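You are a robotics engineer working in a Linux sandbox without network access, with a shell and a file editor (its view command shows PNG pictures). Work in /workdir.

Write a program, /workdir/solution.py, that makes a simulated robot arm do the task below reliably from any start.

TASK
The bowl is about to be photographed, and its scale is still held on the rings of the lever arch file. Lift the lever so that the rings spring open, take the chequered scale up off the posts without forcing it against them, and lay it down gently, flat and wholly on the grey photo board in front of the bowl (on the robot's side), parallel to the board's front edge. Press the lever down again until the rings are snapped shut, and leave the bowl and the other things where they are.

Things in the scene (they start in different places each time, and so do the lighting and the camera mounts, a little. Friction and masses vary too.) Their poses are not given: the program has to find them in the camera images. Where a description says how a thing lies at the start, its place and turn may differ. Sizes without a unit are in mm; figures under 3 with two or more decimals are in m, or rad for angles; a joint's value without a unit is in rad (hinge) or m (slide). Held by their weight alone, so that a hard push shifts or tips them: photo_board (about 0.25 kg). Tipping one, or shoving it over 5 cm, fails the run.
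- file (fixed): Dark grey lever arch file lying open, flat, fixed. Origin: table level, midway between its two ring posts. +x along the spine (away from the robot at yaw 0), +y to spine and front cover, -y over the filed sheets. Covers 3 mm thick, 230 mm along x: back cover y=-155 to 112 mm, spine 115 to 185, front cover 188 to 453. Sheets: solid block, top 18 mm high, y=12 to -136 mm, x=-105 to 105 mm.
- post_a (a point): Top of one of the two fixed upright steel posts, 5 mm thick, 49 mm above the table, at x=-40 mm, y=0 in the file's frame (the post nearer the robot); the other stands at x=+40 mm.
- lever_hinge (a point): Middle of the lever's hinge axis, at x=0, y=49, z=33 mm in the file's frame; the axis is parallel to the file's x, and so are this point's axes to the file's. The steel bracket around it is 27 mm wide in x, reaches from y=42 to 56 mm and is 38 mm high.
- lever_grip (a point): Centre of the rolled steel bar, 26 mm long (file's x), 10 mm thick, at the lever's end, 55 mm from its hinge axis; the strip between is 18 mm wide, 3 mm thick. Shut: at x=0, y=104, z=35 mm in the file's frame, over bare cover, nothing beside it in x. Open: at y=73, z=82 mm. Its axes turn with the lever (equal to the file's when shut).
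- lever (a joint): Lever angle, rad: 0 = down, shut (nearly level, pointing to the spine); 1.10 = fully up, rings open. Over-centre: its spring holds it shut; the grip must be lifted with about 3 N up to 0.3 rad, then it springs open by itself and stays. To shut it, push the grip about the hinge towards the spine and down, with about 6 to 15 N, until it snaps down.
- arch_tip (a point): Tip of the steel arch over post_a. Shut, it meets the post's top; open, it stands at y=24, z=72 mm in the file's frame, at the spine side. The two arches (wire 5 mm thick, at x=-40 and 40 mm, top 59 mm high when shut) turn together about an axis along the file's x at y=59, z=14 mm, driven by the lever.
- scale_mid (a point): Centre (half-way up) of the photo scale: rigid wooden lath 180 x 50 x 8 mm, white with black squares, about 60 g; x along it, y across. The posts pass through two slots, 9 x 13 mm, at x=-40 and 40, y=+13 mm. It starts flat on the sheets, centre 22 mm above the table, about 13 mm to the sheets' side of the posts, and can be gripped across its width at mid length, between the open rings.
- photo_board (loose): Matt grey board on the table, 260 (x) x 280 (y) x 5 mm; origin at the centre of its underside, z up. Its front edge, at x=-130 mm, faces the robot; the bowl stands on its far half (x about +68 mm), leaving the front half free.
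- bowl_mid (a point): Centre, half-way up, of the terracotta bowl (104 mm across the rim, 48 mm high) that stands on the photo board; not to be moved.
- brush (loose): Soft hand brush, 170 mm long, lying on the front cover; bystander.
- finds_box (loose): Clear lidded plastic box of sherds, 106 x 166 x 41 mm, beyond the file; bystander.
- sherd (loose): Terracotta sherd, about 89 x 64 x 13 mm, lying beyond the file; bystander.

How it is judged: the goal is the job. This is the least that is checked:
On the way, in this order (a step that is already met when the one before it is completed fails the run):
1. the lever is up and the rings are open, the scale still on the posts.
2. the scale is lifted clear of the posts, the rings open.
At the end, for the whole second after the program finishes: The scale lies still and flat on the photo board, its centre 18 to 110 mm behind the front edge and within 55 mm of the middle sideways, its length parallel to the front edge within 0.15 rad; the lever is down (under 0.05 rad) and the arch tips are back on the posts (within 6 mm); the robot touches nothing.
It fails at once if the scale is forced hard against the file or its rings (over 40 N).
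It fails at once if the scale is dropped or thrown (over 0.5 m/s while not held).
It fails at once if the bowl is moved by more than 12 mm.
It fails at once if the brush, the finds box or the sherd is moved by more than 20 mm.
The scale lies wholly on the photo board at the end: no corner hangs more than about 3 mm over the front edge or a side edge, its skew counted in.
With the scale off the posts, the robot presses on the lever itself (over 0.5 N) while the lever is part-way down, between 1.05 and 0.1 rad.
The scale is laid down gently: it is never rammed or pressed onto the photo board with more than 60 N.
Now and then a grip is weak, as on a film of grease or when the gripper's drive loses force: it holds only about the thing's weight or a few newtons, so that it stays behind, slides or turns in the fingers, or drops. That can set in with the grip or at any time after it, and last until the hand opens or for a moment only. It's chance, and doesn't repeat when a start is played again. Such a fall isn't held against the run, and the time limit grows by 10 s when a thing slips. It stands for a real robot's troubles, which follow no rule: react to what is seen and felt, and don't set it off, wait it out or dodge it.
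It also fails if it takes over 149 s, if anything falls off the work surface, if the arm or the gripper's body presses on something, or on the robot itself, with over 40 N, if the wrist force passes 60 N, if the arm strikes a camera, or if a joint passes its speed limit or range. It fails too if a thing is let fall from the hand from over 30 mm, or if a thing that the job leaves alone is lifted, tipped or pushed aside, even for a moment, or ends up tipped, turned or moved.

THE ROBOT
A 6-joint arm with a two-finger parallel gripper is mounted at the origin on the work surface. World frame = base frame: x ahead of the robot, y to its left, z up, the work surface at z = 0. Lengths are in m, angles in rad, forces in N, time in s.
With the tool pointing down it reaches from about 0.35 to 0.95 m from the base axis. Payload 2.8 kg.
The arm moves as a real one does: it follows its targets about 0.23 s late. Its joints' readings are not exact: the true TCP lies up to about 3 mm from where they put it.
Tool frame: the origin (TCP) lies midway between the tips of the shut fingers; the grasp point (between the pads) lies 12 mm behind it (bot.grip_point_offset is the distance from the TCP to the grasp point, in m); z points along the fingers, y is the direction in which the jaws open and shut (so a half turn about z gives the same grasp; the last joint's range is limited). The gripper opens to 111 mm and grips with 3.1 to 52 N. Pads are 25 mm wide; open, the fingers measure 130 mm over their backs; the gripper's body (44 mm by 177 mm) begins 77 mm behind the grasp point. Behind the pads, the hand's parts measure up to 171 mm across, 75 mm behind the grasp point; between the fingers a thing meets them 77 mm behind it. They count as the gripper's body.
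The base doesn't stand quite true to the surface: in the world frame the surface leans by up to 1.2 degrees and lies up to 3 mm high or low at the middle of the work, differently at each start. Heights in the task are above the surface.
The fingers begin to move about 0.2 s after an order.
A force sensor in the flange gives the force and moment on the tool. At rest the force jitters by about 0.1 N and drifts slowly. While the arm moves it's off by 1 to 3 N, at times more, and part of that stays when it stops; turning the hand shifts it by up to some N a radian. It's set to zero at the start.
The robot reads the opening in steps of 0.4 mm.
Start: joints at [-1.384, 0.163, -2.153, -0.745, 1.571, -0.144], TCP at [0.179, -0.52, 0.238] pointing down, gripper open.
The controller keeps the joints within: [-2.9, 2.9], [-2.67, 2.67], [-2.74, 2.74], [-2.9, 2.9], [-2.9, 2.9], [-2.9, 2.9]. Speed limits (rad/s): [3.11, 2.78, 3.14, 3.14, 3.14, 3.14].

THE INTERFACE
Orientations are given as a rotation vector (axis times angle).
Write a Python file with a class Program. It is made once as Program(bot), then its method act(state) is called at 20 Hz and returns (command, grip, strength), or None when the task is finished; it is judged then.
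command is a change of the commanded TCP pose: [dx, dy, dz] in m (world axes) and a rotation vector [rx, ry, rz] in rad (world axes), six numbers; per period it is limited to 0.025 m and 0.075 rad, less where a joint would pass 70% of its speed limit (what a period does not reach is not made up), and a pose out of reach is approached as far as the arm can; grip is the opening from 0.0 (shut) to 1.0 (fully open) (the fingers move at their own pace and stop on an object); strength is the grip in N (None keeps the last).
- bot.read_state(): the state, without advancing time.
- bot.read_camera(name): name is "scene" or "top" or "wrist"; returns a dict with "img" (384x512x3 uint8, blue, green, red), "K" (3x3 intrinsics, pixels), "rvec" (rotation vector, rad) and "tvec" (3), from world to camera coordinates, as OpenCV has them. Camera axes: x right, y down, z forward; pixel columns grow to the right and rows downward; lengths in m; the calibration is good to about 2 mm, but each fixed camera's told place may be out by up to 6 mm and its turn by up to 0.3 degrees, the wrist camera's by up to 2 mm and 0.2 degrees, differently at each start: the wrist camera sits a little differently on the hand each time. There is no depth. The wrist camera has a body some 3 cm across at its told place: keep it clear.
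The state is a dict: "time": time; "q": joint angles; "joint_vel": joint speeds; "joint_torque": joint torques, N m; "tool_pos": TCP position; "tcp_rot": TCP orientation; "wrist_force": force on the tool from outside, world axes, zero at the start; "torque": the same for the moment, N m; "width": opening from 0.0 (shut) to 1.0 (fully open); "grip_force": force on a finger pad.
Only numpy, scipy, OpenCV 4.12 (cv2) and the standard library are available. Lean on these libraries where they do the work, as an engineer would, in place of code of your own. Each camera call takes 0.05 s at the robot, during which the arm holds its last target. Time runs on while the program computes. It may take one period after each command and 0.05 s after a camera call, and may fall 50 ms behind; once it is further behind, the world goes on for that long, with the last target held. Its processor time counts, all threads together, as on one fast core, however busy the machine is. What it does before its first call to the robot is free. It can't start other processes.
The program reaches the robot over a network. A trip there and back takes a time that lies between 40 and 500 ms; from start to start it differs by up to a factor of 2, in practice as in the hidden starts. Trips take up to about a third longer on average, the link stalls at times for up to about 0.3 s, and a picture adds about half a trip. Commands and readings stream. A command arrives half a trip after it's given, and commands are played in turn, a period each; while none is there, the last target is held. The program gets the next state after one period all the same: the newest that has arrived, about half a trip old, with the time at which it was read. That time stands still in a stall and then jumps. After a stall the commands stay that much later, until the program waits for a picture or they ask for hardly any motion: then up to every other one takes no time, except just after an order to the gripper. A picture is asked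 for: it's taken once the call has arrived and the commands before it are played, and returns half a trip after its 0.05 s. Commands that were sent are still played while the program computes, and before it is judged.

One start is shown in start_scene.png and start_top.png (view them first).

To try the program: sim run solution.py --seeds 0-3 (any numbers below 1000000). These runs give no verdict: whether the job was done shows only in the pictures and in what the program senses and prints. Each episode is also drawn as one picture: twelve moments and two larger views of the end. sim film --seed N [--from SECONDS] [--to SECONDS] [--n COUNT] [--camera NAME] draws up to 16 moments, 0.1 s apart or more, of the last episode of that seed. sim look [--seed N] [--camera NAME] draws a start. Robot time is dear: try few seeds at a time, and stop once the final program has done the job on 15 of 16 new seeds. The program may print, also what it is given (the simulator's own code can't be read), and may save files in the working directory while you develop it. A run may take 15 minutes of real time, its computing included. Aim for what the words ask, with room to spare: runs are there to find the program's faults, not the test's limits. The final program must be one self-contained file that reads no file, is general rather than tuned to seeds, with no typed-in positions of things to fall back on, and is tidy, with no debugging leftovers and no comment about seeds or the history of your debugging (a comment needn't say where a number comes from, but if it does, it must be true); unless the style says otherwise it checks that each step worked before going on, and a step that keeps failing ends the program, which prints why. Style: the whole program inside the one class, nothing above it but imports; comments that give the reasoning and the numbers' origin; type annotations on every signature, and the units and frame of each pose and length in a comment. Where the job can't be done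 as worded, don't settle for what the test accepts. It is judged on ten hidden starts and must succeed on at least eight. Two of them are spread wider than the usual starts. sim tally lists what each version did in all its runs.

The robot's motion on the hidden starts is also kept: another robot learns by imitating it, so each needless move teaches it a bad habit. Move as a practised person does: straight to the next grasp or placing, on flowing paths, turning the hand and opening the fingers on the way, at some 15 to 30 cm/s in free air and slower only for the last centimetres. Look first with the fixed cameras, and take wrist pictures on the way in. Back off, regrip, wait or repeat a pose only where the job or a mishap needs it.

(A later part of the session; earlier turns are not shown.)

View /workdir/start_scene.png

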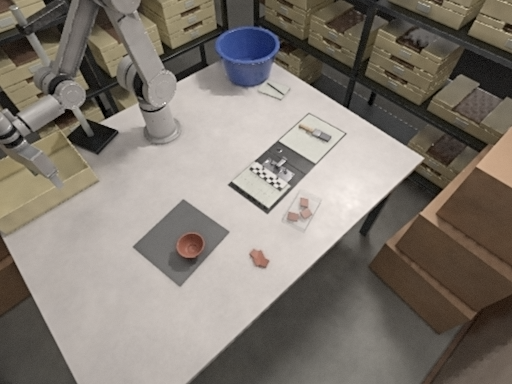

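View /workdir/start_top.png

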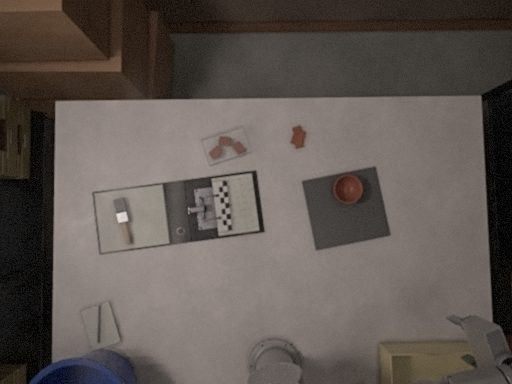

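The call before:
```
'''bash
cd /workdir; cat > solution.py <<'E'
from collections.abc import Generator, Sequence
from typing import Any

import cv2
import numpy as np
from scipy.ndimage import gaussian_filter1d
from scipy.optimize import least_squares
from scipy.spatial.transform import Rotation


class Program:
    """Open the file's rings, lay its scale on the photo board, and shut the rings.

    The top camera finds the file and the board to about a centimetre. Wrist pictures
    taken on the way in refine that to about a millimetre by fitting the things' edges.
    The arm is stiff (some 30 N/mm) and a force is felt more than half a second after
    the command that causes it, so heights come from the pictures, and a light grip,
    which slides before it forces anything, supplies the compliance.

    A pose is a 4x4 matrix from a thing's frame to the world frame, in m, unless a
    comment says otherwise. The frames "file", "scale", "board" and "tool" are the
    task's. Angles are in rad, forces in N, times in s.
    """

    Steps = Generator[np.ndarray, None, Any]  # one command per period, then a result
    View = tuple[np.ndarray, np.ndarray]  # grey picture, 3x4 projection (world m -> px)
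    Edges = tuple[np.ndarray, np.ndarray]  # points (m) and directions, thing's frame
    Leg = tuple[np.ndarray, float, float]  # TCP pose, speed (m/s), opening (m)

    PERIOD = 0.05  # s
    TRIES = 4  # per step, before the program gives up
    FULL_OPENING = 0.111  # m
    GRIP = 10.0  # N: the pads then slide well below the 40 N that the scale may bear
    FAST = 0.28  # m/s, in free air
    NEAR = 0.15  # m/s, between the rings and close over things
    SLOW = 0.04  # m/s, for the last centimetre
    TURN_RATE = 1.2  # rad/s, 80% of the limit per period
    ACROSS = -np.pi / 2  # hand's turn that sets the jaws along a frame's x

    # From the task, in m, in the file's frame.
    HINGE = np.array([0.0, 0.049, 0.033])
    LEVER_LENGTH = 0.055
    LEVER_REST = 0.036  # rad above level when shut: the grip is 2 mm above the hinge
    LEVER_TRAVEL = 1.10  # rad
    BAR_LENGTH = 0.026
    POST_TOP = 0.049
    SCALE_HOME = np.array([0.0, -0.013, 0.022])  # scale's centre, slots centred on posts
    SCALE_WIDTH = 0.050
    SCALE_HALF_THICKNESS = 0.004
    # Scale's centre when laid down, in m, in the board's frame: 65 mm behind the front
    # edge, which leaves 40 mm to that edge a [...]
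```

View /workdir/t.png

```text
seed 0: ran (27.74 s)
  peaks (forces smoothed over 0.04 s; joint_speed as a share of its limit): {'wrist_N': 25.05, 'joint_speed': 0.41}
  printed:
    /workdir/data/r_000.pkl
    Done: the scale is on the board and the rings are shut.
seed 0 drawn, picture: /workdir/pics/film_7_0.png
1 run
0.0 [] [0.6 1.1 0.3] [-0.0006 -0.0009 -0.0031] 0.94
0.0 ['search5'] [578.6 106.1   0. ] [ 0.    0.   -0.24] 0.81
0.0 ['search2'] [ 550.7 -241.8    0. ] [ 0.    0.   -0.12] 0.89
3.17 ['search2'] [ 545.7 -245.8    0. ] [ 0.    0.   -0.12] 0.76
3.17 ['board_edges'] [ 544.  -246.5    2.5] [ 0.0289 -0.0027 -0.1339] 0.76
5.48 ['search10'] [576.9  95.2  22. ] [ 0.    0.   -0.21] 0.88
5.48 ['scale_edges'] [575.9  94.2  26.6] [ 0.0008 -0.0002 -0.2056] 1.0
5.48 ['file_edges'] [577.6 104.7   5.2] [ 0.0131  0.0025 -0.2118] 0.75
11.2 ['file_edges'] [577.2 105.6   6.8] [ 0.0122 -0.0001 -0.2113] 0.59
11.2 ['search10'] [575.8  94.4  28.7] [ 0.0122 -0.0001 -0.2113] 0.91
11.2 ['scale_edges'] [575.6  93.9  26.5] [ 0.0122  0.0007 -0.2054] 1.0
7.05 open_rings/glide                   [ 0.7 99.1 48.5] [-11.7   8.6 152.7] [ 4.7 -2.7  1.3] 42 80.6 0.0
7.15 open_rings/glide                   [  0.7 102.   37.5] [ -8.1  27.9 137. ] [ 5.3 -0.6  2.2] 42 68.3 0.0
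7.25 open_rings/glide                   [  0.7 103.1  29.8] [ -4.7  47.8 120.3] [ 4.  -1.1 -1.8] 42 55.9 0.0
7.35 open_rings/glide                   [  0.6 103.2  25. ] [ -2.   65.4 103.7] [ 6.1 -0.8  1.1] 42 44.7 0.0
7.45 open_rings/glide                   [  0.6 103.2  22.5] [-0.6 78.5 87.8] [ 4.1  0.2 -0.6] 42 42.3 0.0
7.55 open_rings/glide                   [  0.6 103.2  22. ] [ 0.2 87.4 73. ] [ 5.3 -0.  -0.4] 42 41.9 0.0
7.65 open_rings/grasp/pause             [  0.6 103.2  22. ] [ 0.4 93.7 59.1] [ 4.  -1.9 -0.3] 42 41.9 0.0
7.75 open_rings/grasp                   [  0.6 103.2  22. ] [ 0.3 97.9 46.3] [ 3.9 -1.   0.2] 0 41.9 0.0
7.85 open_rings/grasp                   [  0.6 103.2  22. ] [  0.  100.5  36.3] [ 5.4 -0.7  0.2] 0 41.9 0.0
7.95 open_rings/grasp                   [  0.6 103.2  22. ] [  0.2 101.7  29.8] [ 3.9 -1.  -0. ] 0 41.9 0.0
8.05 open_rings/grasp                   [  0.6 103.2  22. ] [  0.6 102.2  26.2] [ 4.7 -0.3 -0.5] 0 41.9 0.0
8.15 open_rings/grasp                   [  0.6 103.2  22. ] [  0.9 102.5  24.5] [ 4.4 -1.   0.1] 0 41.9 0.0
8.25 open_rings/grasp                   [  0.6 103.2  22. ] [  1.1 102.7  24. ] [ 4.5 -1.5  0.5] 0 41.9 0.0
8.35 open_rings/grasp                   [  0.6 103.2  22. ] [  1.2 102.8  23.7] [ 4.2 -1.7  0.9] 0 39.9 0.0
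8.45 open_rings/grasp                   [  0.6 103.2  22. ] [  1.1 102.8  23.4] [ 4.1 -1.2  0.8] 0 29.5 0.0
8.55 open_rings/glide                   [  0.6 103.1  23. ] [  0.6 103.1  22.9] [-14.5 -12.2  12.3] 0 25.9 10.0
8.65 open_rings/glide                   [  0.7 102.6  26.4] [  0.6 103.1  22.9] [-14.2 -12.3  12.4] 0 25.9 10.0
8.75 open_rings/glide                   [  0.7 101.5  32.3] [  0.6 103.1  22.9] [-14.4 -12.2  12.3] 0 25.9 10.0
8.85 open_rings/glide                   [ 0.7 99.5 39. ] [  0.6 103.1  22.9] [-14.2 -12.1  12.4] 0 25.9 10.0
8.95 open_rings/glide                   [ 0.7 96.6 45.3] [  0.6 103.1  22.9] [-14.5 -12.   12.6] 0 25.9 10.0
9.05 open_rings/glide                   [ 0.7 93.  51.3] [  0.6 103.1  22.9] [-14.3 -12.3  12.4] 0 25.9 10.0
9.15 open_rings/glide                   [ 0.7 88.7 57.5] [  0.6 103.1  22.9] [-14.3 -12.2  12.5] 42 25.9 10.0
9.25 open_rings/glide                   [ 0.7 83.8 66.1] [  0.6 103.1  23. ] [-14.4 -12.2   9.7] 42 25.9 10.0
9.35 open_rings/glide                   [ 0.8 78.7 78.1] [  0.3 102.9  24.8] [-3.6 -8.1 -5.4] 42 25.9 10.0
9.45 open_rings/glide                   [ 0.8 73.4 91. ] [  0.3 102.8  30.1] [ -4.  -13.5  -5.2] 42 25.9 10.0
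9.55 open_rings/glide                   [  0.5  67.7 100. ] [  0.2 102.   37. ] [ -1.3 -14.9  -6.8] 70 25.9 10.0
9.65 open_rings/glide                   [ -0.1  61.6 103.6] [  0.3 100.   43.7] [ -3.  -10.   -4.3] 70 25.9 10.0
9.75 open_rings/glide                   [ -0.8  55.3 104.3] [ 1.  97.4 50.8] [ 4.4 -1.9 -0.9] 70 27.9 0.0
9.85 open_rings/glide                   [ -1.6  49.  104.7] [ 2.  93.2 59.5] [ 4.7 -0.6  0.3] 70 37.9 0.0
9.95 open_rings/glide                   [ -2.4  42.6 105.1] [ 1.3 86.1 69.6] [ 4.  -0.8 -1.4] 70 41.5 0.0
10.05 open_rings/glide                   [ -3.1  36.3 105.5] [ 2.  79.5 82.8] [ 4.   0.9 -0.5] 70 41.9 0.0
10.15 open_rings/glide                   [ -3.9  29.9 105.8] [ 2.7 73.7 94.7] [ 4.3  0.7 -0.8] 70 41.9 0.0
10.25 open_rings/glide                   [ -4.7  23.6 106.2] [  2.7  67.9 102.3] [ 2.  -0.3  0.2] 70 48.7 0.0
10.35 open_rings/glide                   [ -5.4  17.3 106.6] [  1.9  61.7 105.7] [ 3.1 -1.7 -0.8] 70 60.3 0.0
10.45 open_rings/glide                   [ -6.2  10.9 107. ] [  0.7  55.3 106.5] [ 1.3  1.5 -1. ] 70 68.7 0.0
10.55 open_rings/glide                   [ -7.    4.6 107.3] [ -1.   48.6 106.2] [1.7 0.3 0.9] 70 69.9 0.0
10.65 open_rings/glide                   [ -7.7  -1.8 107.7] [ -2.8  41.9 105.7] [ 0.9 -0.5  1. ] 70 69.9 0.0
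10.75 open_rings/glide                   [ -8.5  -7.8 108.1] [ -3.9  35.4 105.7] [-1.5 -1.4  1. ] 70 69.9 0.0
10.85 open_rings/glide                   [ -9.  -12.  108.3] [ -4.6  29.1 106.2] [-3.  -1.1 -1.2] 70 69.9 0.0
10.95 open_rings/glide                   [ -9.2 -13.7 108.4] [ -5.3  22.7 106.6] [-1.6 -0.8 -0.5] 70 69.9 0.0
11.05 open_rings/look_from_wrist/pause   [ -9.2 -13.9 108.4] [ -6.1  16.4 107. ] [-2.7  0.  -0. ] 70 69.9 0.0
11.15 open_rings/look_from_wrist/pause   [ -9.2 -13.9 108.4] [ -6.8  10.  107.3] [-6.5 -1.4 -1.3] 70 69.9 0.0
11.92 move_scale/pick_scale/glide        [ -8.7 -13.8 106.5] [ -9.1 -13.9 109.2] [-7.2 -4.3 -0.3] 68 69.9 0.0
12.02 move_scale/pick_scale/glide        [ -6.8 -13.3  99.2] [ -9.1 -14.  109.2] [-7.6 -4.6 -0.9] 68 69.9 0.0
12.12 move_scale/pick_scale/glide        [ -3.7 -12.6  86.7] [ -9.  -14.2 109.3] [-7.5 -4.3 -0.6] 68 69.9 0.0
12.22 move_scale/pick_scale/glide        [ -0.9 -12.   72. ] [ -9.  -14.2 109.3] [-7.9 -4.2 -0.7] 68 69.9 0.0
12.32 move_scale/pick_scale/glide        [  0.6 -11.6  57.2] [ -9.  -14.2 109.3] [-7.8 -4.2 -0.8] 68 69.9 0.0
12.42 move_scale/pick_scale/glide        [  0.9 -11.6  43.2] [ -8.8 -14.2 109.5] [-8.6 -4.2 -1. ] 68 69.9 0.0
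12.52 move_scale/pick_scale/glide        [  0.9 -11.6  32.4] [ -7.9 -14.  110.3] [-7.9 -3.7 -0.5] 68 69.1 0.0
12.62 move_scale/pick_scale/glide        [  0.9 -11.6  26. ] [ -6.6 -13.7 107.8] [-8.9 -4.3  1.4] 68 68.3 0.0
12.72 move_scale/pick_scale/glide        [  0.9 -11.6  22.1] [ -6.6 -13.9  96.5] [-8.9 -5.5 -0. ] 68 67.9 0.0
12.82 move_scale/pick_scale/glide        [  0.9 -11.6  19.6] [ -5.8 -13.9  81.5] [-8.9 -5.5 -0.2] 68 67.9 0.0
12.92 move_scale/pick_scale/glide        [  0.9 -11.6  18.7] [ -4.1 -13.6  67. ] [-8.2 -5.7 -0.5] 68 67.9 0.0
13.02 move_scale/pick_scale/grasp/pause  [  0.9 -11.6  18.6] [ -3.2 -13.6  52.9] [-7.  -6.3 -0.9] 68 67.9 0.0
13.12 move_scale/pick_scale/grasp        [  0.9 -11.6  18.6] [ -3.2 -13.7  40.1] [-9.5 -4.2  0.3] 0 67.9 0.0
13.22 move_scale/pick_scale/grasp        [  0.9 -11.6  18.6] [ -2.6 -13.7  30.9] [-8.4 -5.2 -0. ] 0 67.9 0.0
13.32 move_scale/pick_scale/grasp        [  0.9 -11.6  18.6] [ -0.9 -13.4  25.8] [-8.6 -5.5  0.2] 0 67.9 0.0
13.42 move_scale/pick_scale/grasp        [  0.9 -11.6  18.6] [  0.3 -13.1  22.9] [-9.1 -3.9  0.3] 0 67.9 0.0
13.52 move_scale/pick_scale/grasp        [  0.9 -11.6  18.6] [  1.  -13.   21.3] [-9.5 -3.9  0.3] 0 67.9 0.0
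13.62 move_scale/pick_scale/grasp        [  0.9 -11.6  18.6] [  1.3 -12.9  20.4] [-8.6 -4.6 -0.2] 0 67.9 0.0
13.72 move_scale/pick_scale/grasp        [  0.9 -11.6  18.6] [  1.5 -12.9  20.1] [-8.6 -4.9 -0.2] 0 67.9 0.0
13.82 move_scale/pick_scale/grasp        [  0.9 -11.6  18.6] [  1.6 -12.9  19.9] [-8.1 -5.  -0.1] 0 61.5 0.0
13.92 move_scale/carry_scale/glide       [  0.9 -11.6  18.7] [  1.6 -12.9  19.7] [-9.2 -5.1  0.7] 0 49.9 6.8
14.02 move_scale/carry_scale/glide       [  0.9 -11.6  19.5] [  1.7 -12.9  19.7] [-10.1  -5.1   3.4] 0 49.9 10.0
14.12 move_scale/carry_scale/glide       [  0.9 -11.6  21.2] [  1.7 -12.9  19.7] [-9.8 -5.8  4.1] 0 49.9 10.0
14.22 move_scale/carry_scale/glide       [  0.9 -11.6  23.6] [  1.7 -12.4  19.7] [-8.4 -6.3  3.4] 0 49.9 10.0
14.32 move_scale/carry_scale/glide       [  0.9 -11.6  26.1] [  1.6 -12.1  19.7] [-8.8 -6.5  4.6] 0 49.9 10.0
14.42 move_scale/carry_scale/glide       [  0.9 -11.6  28.8] [  1.6 -12.   19.7] [-8.4 -6.6  4.9] 0 49.9 10.0
14.52 move_scale/carry_scale/glide       [  0.9 -11.6  32.3] [  1.6 -12.   19.7] [-8.3 -6.8  4.5] 0 49.9 10.0
14.62 move_scale/carry_scale/glide       [  0.9 -11.6  36.7] [  1.6 -11.9  19.7] [-8.  -6.9  4.5] 0 49.9 10.0
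14.72 move_scale/carry_scale/glide       [  0.9 -11.6  41.6] [  1.6 -11.9  19.7] [-8.  -6.9  4.5] 0 49.9 10.0
14.82 move_scale/carry_scale/glide       [  0.9 -11.6  46.6] [  1.1 -12.   19.9] [-8.9 -4.9 -0.8] 0 49.9 10.0
14.92 move_scale/carry_scale/glide       [  0.9 -11.6  51.6] [  1.4 -11.9  22.7] [-8.1 -5.7 -1.9] 0 49.9 10.0
15.02 move_scale/carry_scale/glide       [  0.9 -13.3  56.3] [  2.5 -11.6  27.3] [-8.7 -5.4 -1.8] 0 49.9 10.0
15.12 move_scale/carry_scale/glide       [  0.8 -20.2  59.9] [  3.1 -11.4  31.4] [-11.8  -4.6  -1.3] 0 49.9 10.0
15.22 move_scale/carry_scale/glide       [ -0.1 -33.3  61.4] [  2.9 -11.4  35.3] [-8.1 -4.9 -1.2] 0 49.9 10.0
15.32 move_scale/carry_scale/glide       [ -2.  -49.8  61. ] [  2.4 -11.5  39.5] [-8.6 -5.1 -1.5] 0 49.9 10.0
15.42 move_scale/carry_scale/glide       [ -4.5 -67.   59.7] [  1.9 -11.5  44.2] [-9.  -5.3 -0.6] 0 49.9 10.0
15.52 move_scale/carry_scale/glide       [ -7.1 -84.3  58.2] [  1.6 -11.5  49. ] [-9.2 -5.5 -1. ] 0 49.9 10.0
15.62 move_scale/carry_scale/glide       [  -9.8 -101.5   56.8] [  0.9 -11.6  53.7] [-6.2 -4.4 -0.2] 0 49.9 10.0
15.72 move_scale/carry_scale/glide       [ -12.4 -118.8   55.3] [ -0.1 -13.8  57.7] [-7.6 -3.2 -0.2] 0 49.9 10.0
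15.82 move_scale/carry_scale/glide       [ -15.  -136.1   53.9] [ -0.7 -23.4  60.2] [-8.  -3.7 -0.5] 0 49.9 10.0
15.92 move_scale/carry_scale/glide       [-43.5 202.7  49.1] [-20.1 316.3  54.2] [-6.5 -1.9 -2.5] 0 49.9 10.0
16.02 move_scale/carry_scale/glide       [-47.4 185.7  48. ] [-23.4 300.4  53.7] [-8.1 -3.6 -0.9] 0 49.9 10.0
16.12 move_scale/carry_scale/glide       [-51.4 168.6  46.8] [-26.9 283.8  52.9] [-5.8 -1.8  0. ] 0 49.9 10.0
16.22 move_scale/carry_scale/glide       [-55.3 151.6  45.6] [-30.7 267.2  51.9] [-5.8 -1.8 -0.9] 0 49.9 10.0
16.32 move_scale/carry_scale/glide       [-59.3 134.6  44.5] [-34.6 250.3  50.8] [-4.5 -0.3 -0.5] 0 49.9 10.0
16.42 move_scale/carry_scale/glide       [-62.6 117.1  42.9] [-38.4 233.4  49.9] [-5.6 -2.3 -0.1] 0 49.9 10.0
16.52 move_scale/carry_scale/glide       [-64.5  98.7  40.5] [-42.  216.5  49.4] [-3.9  1.3 -0. ] 0 49.9 10.0
16.62 move_scale/carry_scale/glide       [-65.   79.3  37.2] [-45.5 199.5  49.2] [-2.5 -0.9 -2. ] 0 49.9 10.0
16.72 move_scale/carry_scale/glide       [-65.   59.7  33.6] [-48.8 182.5  49.4] [-1.4  2.2 -1.8] 0 49.9 10.0
16.82 move_scale/carry_scale/glide       [-65.   40.   30.1] [-52.  165.4  49.7] [0.8 1.  0.5] 0 49.9 10.0
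16.92 move_scale/carry_scale/glide       [-65.   21.   26.5] [-55.6 148.3  49. ] [ 1.8  0.2 -2. ] 0 49.9 10.0
17.02 move_scale/carry_scale/glide       [-65.    6.9  22.8] [-59.2 131.1  47.5] [1.7 0.1 0.2] 0 49.9 10.0
17.12 move_scale/carry_scale/glide       [-65.    0.8  18.9] [-61.8 113.2  45.6] [3.4 0.6 1.3] 0 49.9 10.0
17.22 move_scale/carry_scale/glide       [-65.   -0.   15.3] [-65.4  95.3  42. ] [ 3.9 -1.3 -1.3] 0 49.9 10.0
17.32 move_scale/carry_scale/glide       [-65.    0.   12.5] [-68.9  77.3  37.4] [ 2.7 -0.7 -1. ] 0 49.9 10.0
17.42 move_scale/carry_scale/glide       [-65.    0.   10.6] [-69.1  58.1  34. ] [ 2.9 -0.6 -2.7] 0 49.9 10.0
17.52 move_scale/carry_scale/glide       [-65.    0.    9.1] [-68.9  39.2  30.7] [ 3.8  0.8 -3. ] 0 49.9 10.0
17.62 move_scale/carry_scale/glide       [-65.    0.    7.9] [-68.2  22.5  27.3] [ 4.1 -0.1 -1.3] 0 49.9 10.0
17.72 move_scale/carry_scale/glide       [-65.    0.    7.2] [-66.7  10.4  23.5] [ 2.1 -0.5 -0.6] 0 49.9 10.0
17.82 move_scale/carry_scale/glide       [-65.   0.   7.] [-66.3   4.5  18.8] [ 3.8 -1.3 -0.5] 0 49.9 10.0
17.92 move_scale/lay_scale/settle/pause  [-65.   0.   7.] [-66.1   2.2  15. ] [ 4.2 -0.2 -0.8] 0 49.9 10.0
18.02 move_scale/lay_scale/settle/pause  [-65.   0.   7.] [-65.6   1.1  12.6] [ 3.7 -0.8 -0.5] 0 49.9 10.0
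18.12 move_scale/lay_scale/settle/pause  [-65.   0.   7.] [-65.2   0.5  11. ] [ 4.3 -0.5 -0.5] 0 49.9 10.0
18.22 move_scale/lay_scale/settle/pause  [-65.   0.   7.] [-65.    0.1   9.7] [ 3.4 -1.7 -0.9] 0 49.9 10.0
18.32 move_scale/lay_scale/settle/pause  [-65.   0.   7.] [-64.9  -0.1   8.7] [ 4.1 -1.6 -0.3] 0 49.9 10.0
18.42 move_scale/lay_scale/settle/pause  [-65.   0.   7.] [-64.9  -0.3   8.1] [ 3.7 -1.5  0.4] 0 49.9 10.0
18.52 move_scale/lay_scale/settle/pause  [-65.   0.   7.] [-64.8  -0.4   8. ] [ 4.  -1.5  0.9] 0 49.9 10.0
18.62 move_scale/lay_scale/settle/pause  [-65.   0.   7.] [-64.7  -0.4   7.9] [ 3.8 -1.4  1. ] 0 49.9 10.0
18.72 move_scale/lay_scale/settle/pause  [-65.   0.   7.] [-64.7  -0.4   7.9] [ 3.9 -1.2  1. ] 0 49.9 10.0
18.82 move_scale/lay_scale/settle/pause  [-65.   -0.    6.3] [-64.8  -0.4   7.8] [ 3.9 -1.   0.9] 0 49.9 10.0
18.92 move_scale/lay_scale/settle/pause  [-65.   -0.    6.3] [-64.8  -0.4   7.7] [ 4.3 -1.3  0.8] 0 49.9 10.0
19.02 move_scale/lay_scale/settle/pause  [-65.   -0.    6.3] [-64.8  -0.5   7.7] [ 4.5 -1.7  0.9] 0 49.9 10.0
19.12 move_scale/lay_scale/settle/pause  [-65.   -0.    6.3] [-64.8  -0.5   7.7] [ 4.6 -1.4  1. ] 0 49.9 10.0
19.22 move_scale/lay_scale/settle/pause  [-65.   -0.    6.3] [-64.8  -0.5   7.7] [ 4.6 -1.3  0.9] 0 49.9 10.0
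19.32 move_scale/lay_scale/settle/pause  [-65.   -0.    6.3] [-64.9  -0.4   7.6] [ 4.3 -1.8  0.8] 0 49.9 10.0
19.42 move_scale/lay_scale/settle/pause  [-65.   -0.    6.3] [-64.8  -0.5   7.3] [ 3.1 -1.3  3.3] 0 49.9 10.0
19.52 move_scale/lay_scale/settle/pause  [-65.   -0.    6.3] [-64.7  -0.5   7.3] [ 2.6 -0.5  7. ] 0 49.9 10.0
19.62 move_scale/lay_scale/settle/pause  [-65.   -0.    6.3] [-64.7  -0.5   7.3] [ 2.9 -0.4  6.6] 0 49.9 10.0
19.72 move_scale/lay_scale/release/pause [-65.   -0.    6.3] [-64.7  -0.5   7.3] [ 2.7 -0.4  6.8] 70 49.9 10.0
19.82 move_scale/lay_scale/release/pause [-65.   -0.    6.3] [-64.7  -0.5   7.3] [ 2.7 -0.6  6.8] 70 49.9 10.0
19.92 shut_rings/glide                   [-65.    0.    6.8] [-64.7  -0.5   7.3] [ 2.7 -0.4  6.8] 70 49.9 10.0
20.02 shut_rings/glide                   [-65.    0.   11.3] [-64.7  -0.5   7.3] [ 2.6 -0.3  6.8] 70 49.9 10.0
20.12 shut_rings/glide                   [-65.    0.   21.8] [-64.7  -0.5   7.3] [ 2.4 -0.3  7. ] 70 49.9 10.0
20.22 shut_rings/glide                   [-64.6   2.8  35.1] [-64.7  -0.5   7.3] [ 2.6 -0.3  7. ] 70 49.9 10.0
20.32 shut_rings/glide                   [-62.8  14.7  45.2] [-64.7  -0.5   7.3] [ 2.7 -0.4  7.1] 0 49.9 10.0
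20.42 shut_rings/glide                   [-59.5  37.   50.9] [-64.7  -0.5   7.3] [ 4.3 -1.6  0.5] 0 56.7 0.0
20.52 shut_rings/glide                   [-55.5  64.1  54.6] [-64.7  -0.5   7.3] [ 4.2 -1.6  0.2] 0 67.1 0.0
20.62 shut_rings/glide                   [-51.5  91.6  58.1] [-64.9  -0.2   7.5] [ 4.6 -1.1 -0.9] 0 69.5 0.0
20.72 shut_rings/glide                   [-47.4 119.1  61.6] [-64.8  -0.1  12.8] [ 3.8 -1.3 -2.1] 0 69.9 0.0
20.82 shut_rings/glide                   [-43.3 146.5  65.2] [-61.8  -1.3  26.5] [ 3.3 -1.9 -0.6] 0 69.9 0.0
20.92 shut_rings/glide                   [-39.3 174.   68.7] [-60.1   2.3  39.6] [ 2.9 -3.1 -1.6] 0 69.9 0.0
21.02 shut_rings/glide                   [-35.2 201.5  72.3] [-57.7  17.2  48.3] [ 3.4 -1.7  0.1] 0 63.5 0.0
21.12 shut_rings/glide                   [  -7.4 -126.7   79.5] [ -15.6 -317.1   54.4] [ 5.5 -0.6 -0.1] 0 51.5 0.0
21.22 shut_rings/glide                   [ -5.5 -99.   83.5] [ -13.6 -291.4   58.8] [ 6.8 -2.1  1. ] 0 39.5 0.0
21.32 shut_rings/glide                   [ -3.6 -71.4  87.6] [ -11.5 -264.2   62.8] [ 3.3 -0.1 -0.3] 0 27.1 0.0
21.42 shut_rings/glide                   [ -1.8 -44.6  91. ] [ -10.2 -236.4   66.4] [4.3 0.6 1.3] 0 14.8 0.0
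21.52 shut_rings/glide                   [ -0.5 -21.6  92.1] [ -11.4 -208.4   68.8] [ 2.8 -1.8 -1.1] 0 3.2 0.0
21.62 shut_rings/glide                   [-0.  -3.9 90. ] [ -10.4 -180.8   72.1] [ 3.9 -0.3 -0.3] 0 0.4 0.0
21.72 shut_rings/glide                   [ 0.  10.8 86. ] [  -8.1 -153.3   76.2] [ 4.2 -1.6  0.2] 0 0.4 0.0
21.82 shut_rings/glide                   [ 0.  25.2 81.9] [  -6.  -125.8   80.2] [6.1 0.  0. ] 0 0.4 0.0
21.92 shut_rings/glide                   [ 0.  38.  78.1] [ -3.8 -98.3  84.2] [ 4.2 -0.2  2.3] 0 0.4 0.0
22.02 shut_rings/glide                   [ 0.  47.5 75.2] [ -1.7 -71.3  87.9] [ 4.8 -0.5 -0.7] 0 0.4 0.0
22.12 shut_rings/glide                   [ 0.  54.  72.8] [  0.2 -46.4  91.6] [ 5.7 -1.4 -0.4] 0 0.4 0.0
22.22 shut_rings/glide                   [-0.  59.3 70. ] [  2.5 -24.8  95.4] [ 4.8 -1.2  0.4] 0 0.4 0.0
22.32 shut_rings/glide                   [ 0.  64.1 66.5] [ 3.2 -6.8 94.6] [5.  0.4 1. ] 0 0.4 0.0
22.42 shut_rings/glide                   [ 0.  68.4 62.4] [ 2.9  9.2 89.9] [ 3.8 -1.1 -0.7] 0 0.4 0.0
22.52 shut_rings/glide                   [ 0.  72.1 57.7] [ 1.7 24.3 83.6] [4.3 0.8 0.4] 0 0.4 0.0
22.62 shut_rings/glide                   [-0.  75.1 52.6] [ 0.6 36.8 78.5] [ 2.9 -1.7  0.2] 0 0.4 0.0
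22.72 shut_rings/glide                   [ 0.  77.4 47.2] [ 0.2 46.3 75.3] [ 4.9 -1.4 -0.5] 0 0.4 0.0
22.82 shut_rings/glide                   [ 0.  78.8 42.9] [-0.  53.3 72.6] [ 4.7  0.1 -0.2] 0 0.4 0.0
22.92 shut_rings/glide                   [ 0.  79.3 40.8] [ 0.  58.5 69.5] [ 3.2 -3.6  9.8] 0 0.4 3.3
23.02 shut_rings/glide                   [ 0.  79.4 40.5] [ 0.1 63.5 66. ] [ 2.1 -2.2  9.6] 0 0.4 3.4
23.12 shut_rings/settle/pause            [ 0.  79.4 40.5] [ 0.1 67.9 61.9] [ 2.7 -0.5  9.5] 0 0.4 3.3
23.22 shut_rings/settle/pause            [ 0.  79.4 40.5] [ 0.1 71.6 57.2] [3.6 0.7 8.9] 0 0.4 3.0
23.32 shut_rings/settle/pause            [ 0.  79.4 40.5] [-0.  74.5 52. ] [5.8 1.2 6. ] 0 0.4 2.3
23.42 shut_rings/settle/pause            [ 0.  79.4 40.5] [-0.4 76.3 46.8] [6.5 0.6 3.5] 0 0.4 1.4
23.52 shut_rings/settle/pause            [ 0.  79.4 40.5] [-0.9 77.2 42.7] [ 5.  -0.1  0.8] 0 0.4 0.5
23.62 shut_rings/settle/pause            [ 0.  79.4 40.5] [-1.2 77.7 40.7] [ 4.7 -1.9 -0.8] 0 0.4 0.0
23.72 shut_rings/settle/pause            [ 0.  79.4 40.5] [-0.6 78.2 40.7] [ 4.1 -1.8  0.3] 0 0.4 0.0
23.82 shut_rings/settle/pause            [ 0.  79.4 40.5] [-0.1 78.5 41.2] [ 4.8 -1.5 -0.4] 0 0.4 0.0
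23.92 shut_rings/settle/pause            [ 0.  79.4 40.5] [ 0.2 78.7 41.3] [ 4.6 -1.6 -0.6] 0 0.4 0.0
24.02 shut_rings/glide                   [ 0.  79.3 42.5] [ 0.2 78.7 41.2] [ 4.3 -1.2 -1. ] 60 0.4 0.0
24.12 shut_rings/glide                   [ 0.  78.8 50. ] [ 0.2 78.7 41.1] [ 4.7 -1.2 -0.7] 60 0.4 0.0
24.22 shut_rings/glide                   [ 0.  78.  62.9] [ 0.2 78.8 41.1] [ 4.9 -1.2 -0.5] 60 0.4 0.0
24.32 shut_rings/glide                   [ 0.  77.  77.9] [ 0.2 78.8 41.1] [ 4.7 -1.5 -0.6] 60 0.4 0.0
24.42 shut_rings/glide                   [ 0.  76.1 92.5] [ 0.2 78.9 41.1] [ 5.1 -1.6 -0.4] 60 0.4 0.0
24.52 shut_rings/glide                   [ -0.   75.4 103.7] [ 0.2 78.9 41.1] [ 5.  -1.6 -0.3] 60 0.4 0.0
24.62 shut_rings/glide                   [  0.   75.1 109. ] [ 0.2 79.  41.1] [ 5.  -1.4 -0.5] 60 2.4 0.0
24.72 shut_rings/glide                   [  0.  75. 110.] [-0.2 78.9 43.1] [ 3.2 -2.  -1.4] 60 12.8 0.0
24.82 shut_rings/look_from_wrist/pause   [  0.  75. 110.] [-0.2 78.9 52.5] [ 4.  -1.7 -2.4] 60 24.7 0.0
24.92                                    [  0.  75. 110.] [ 1.  79.6 68.4] [ 5.1 -0.9 -1. ] 60 37.1 0.0
```

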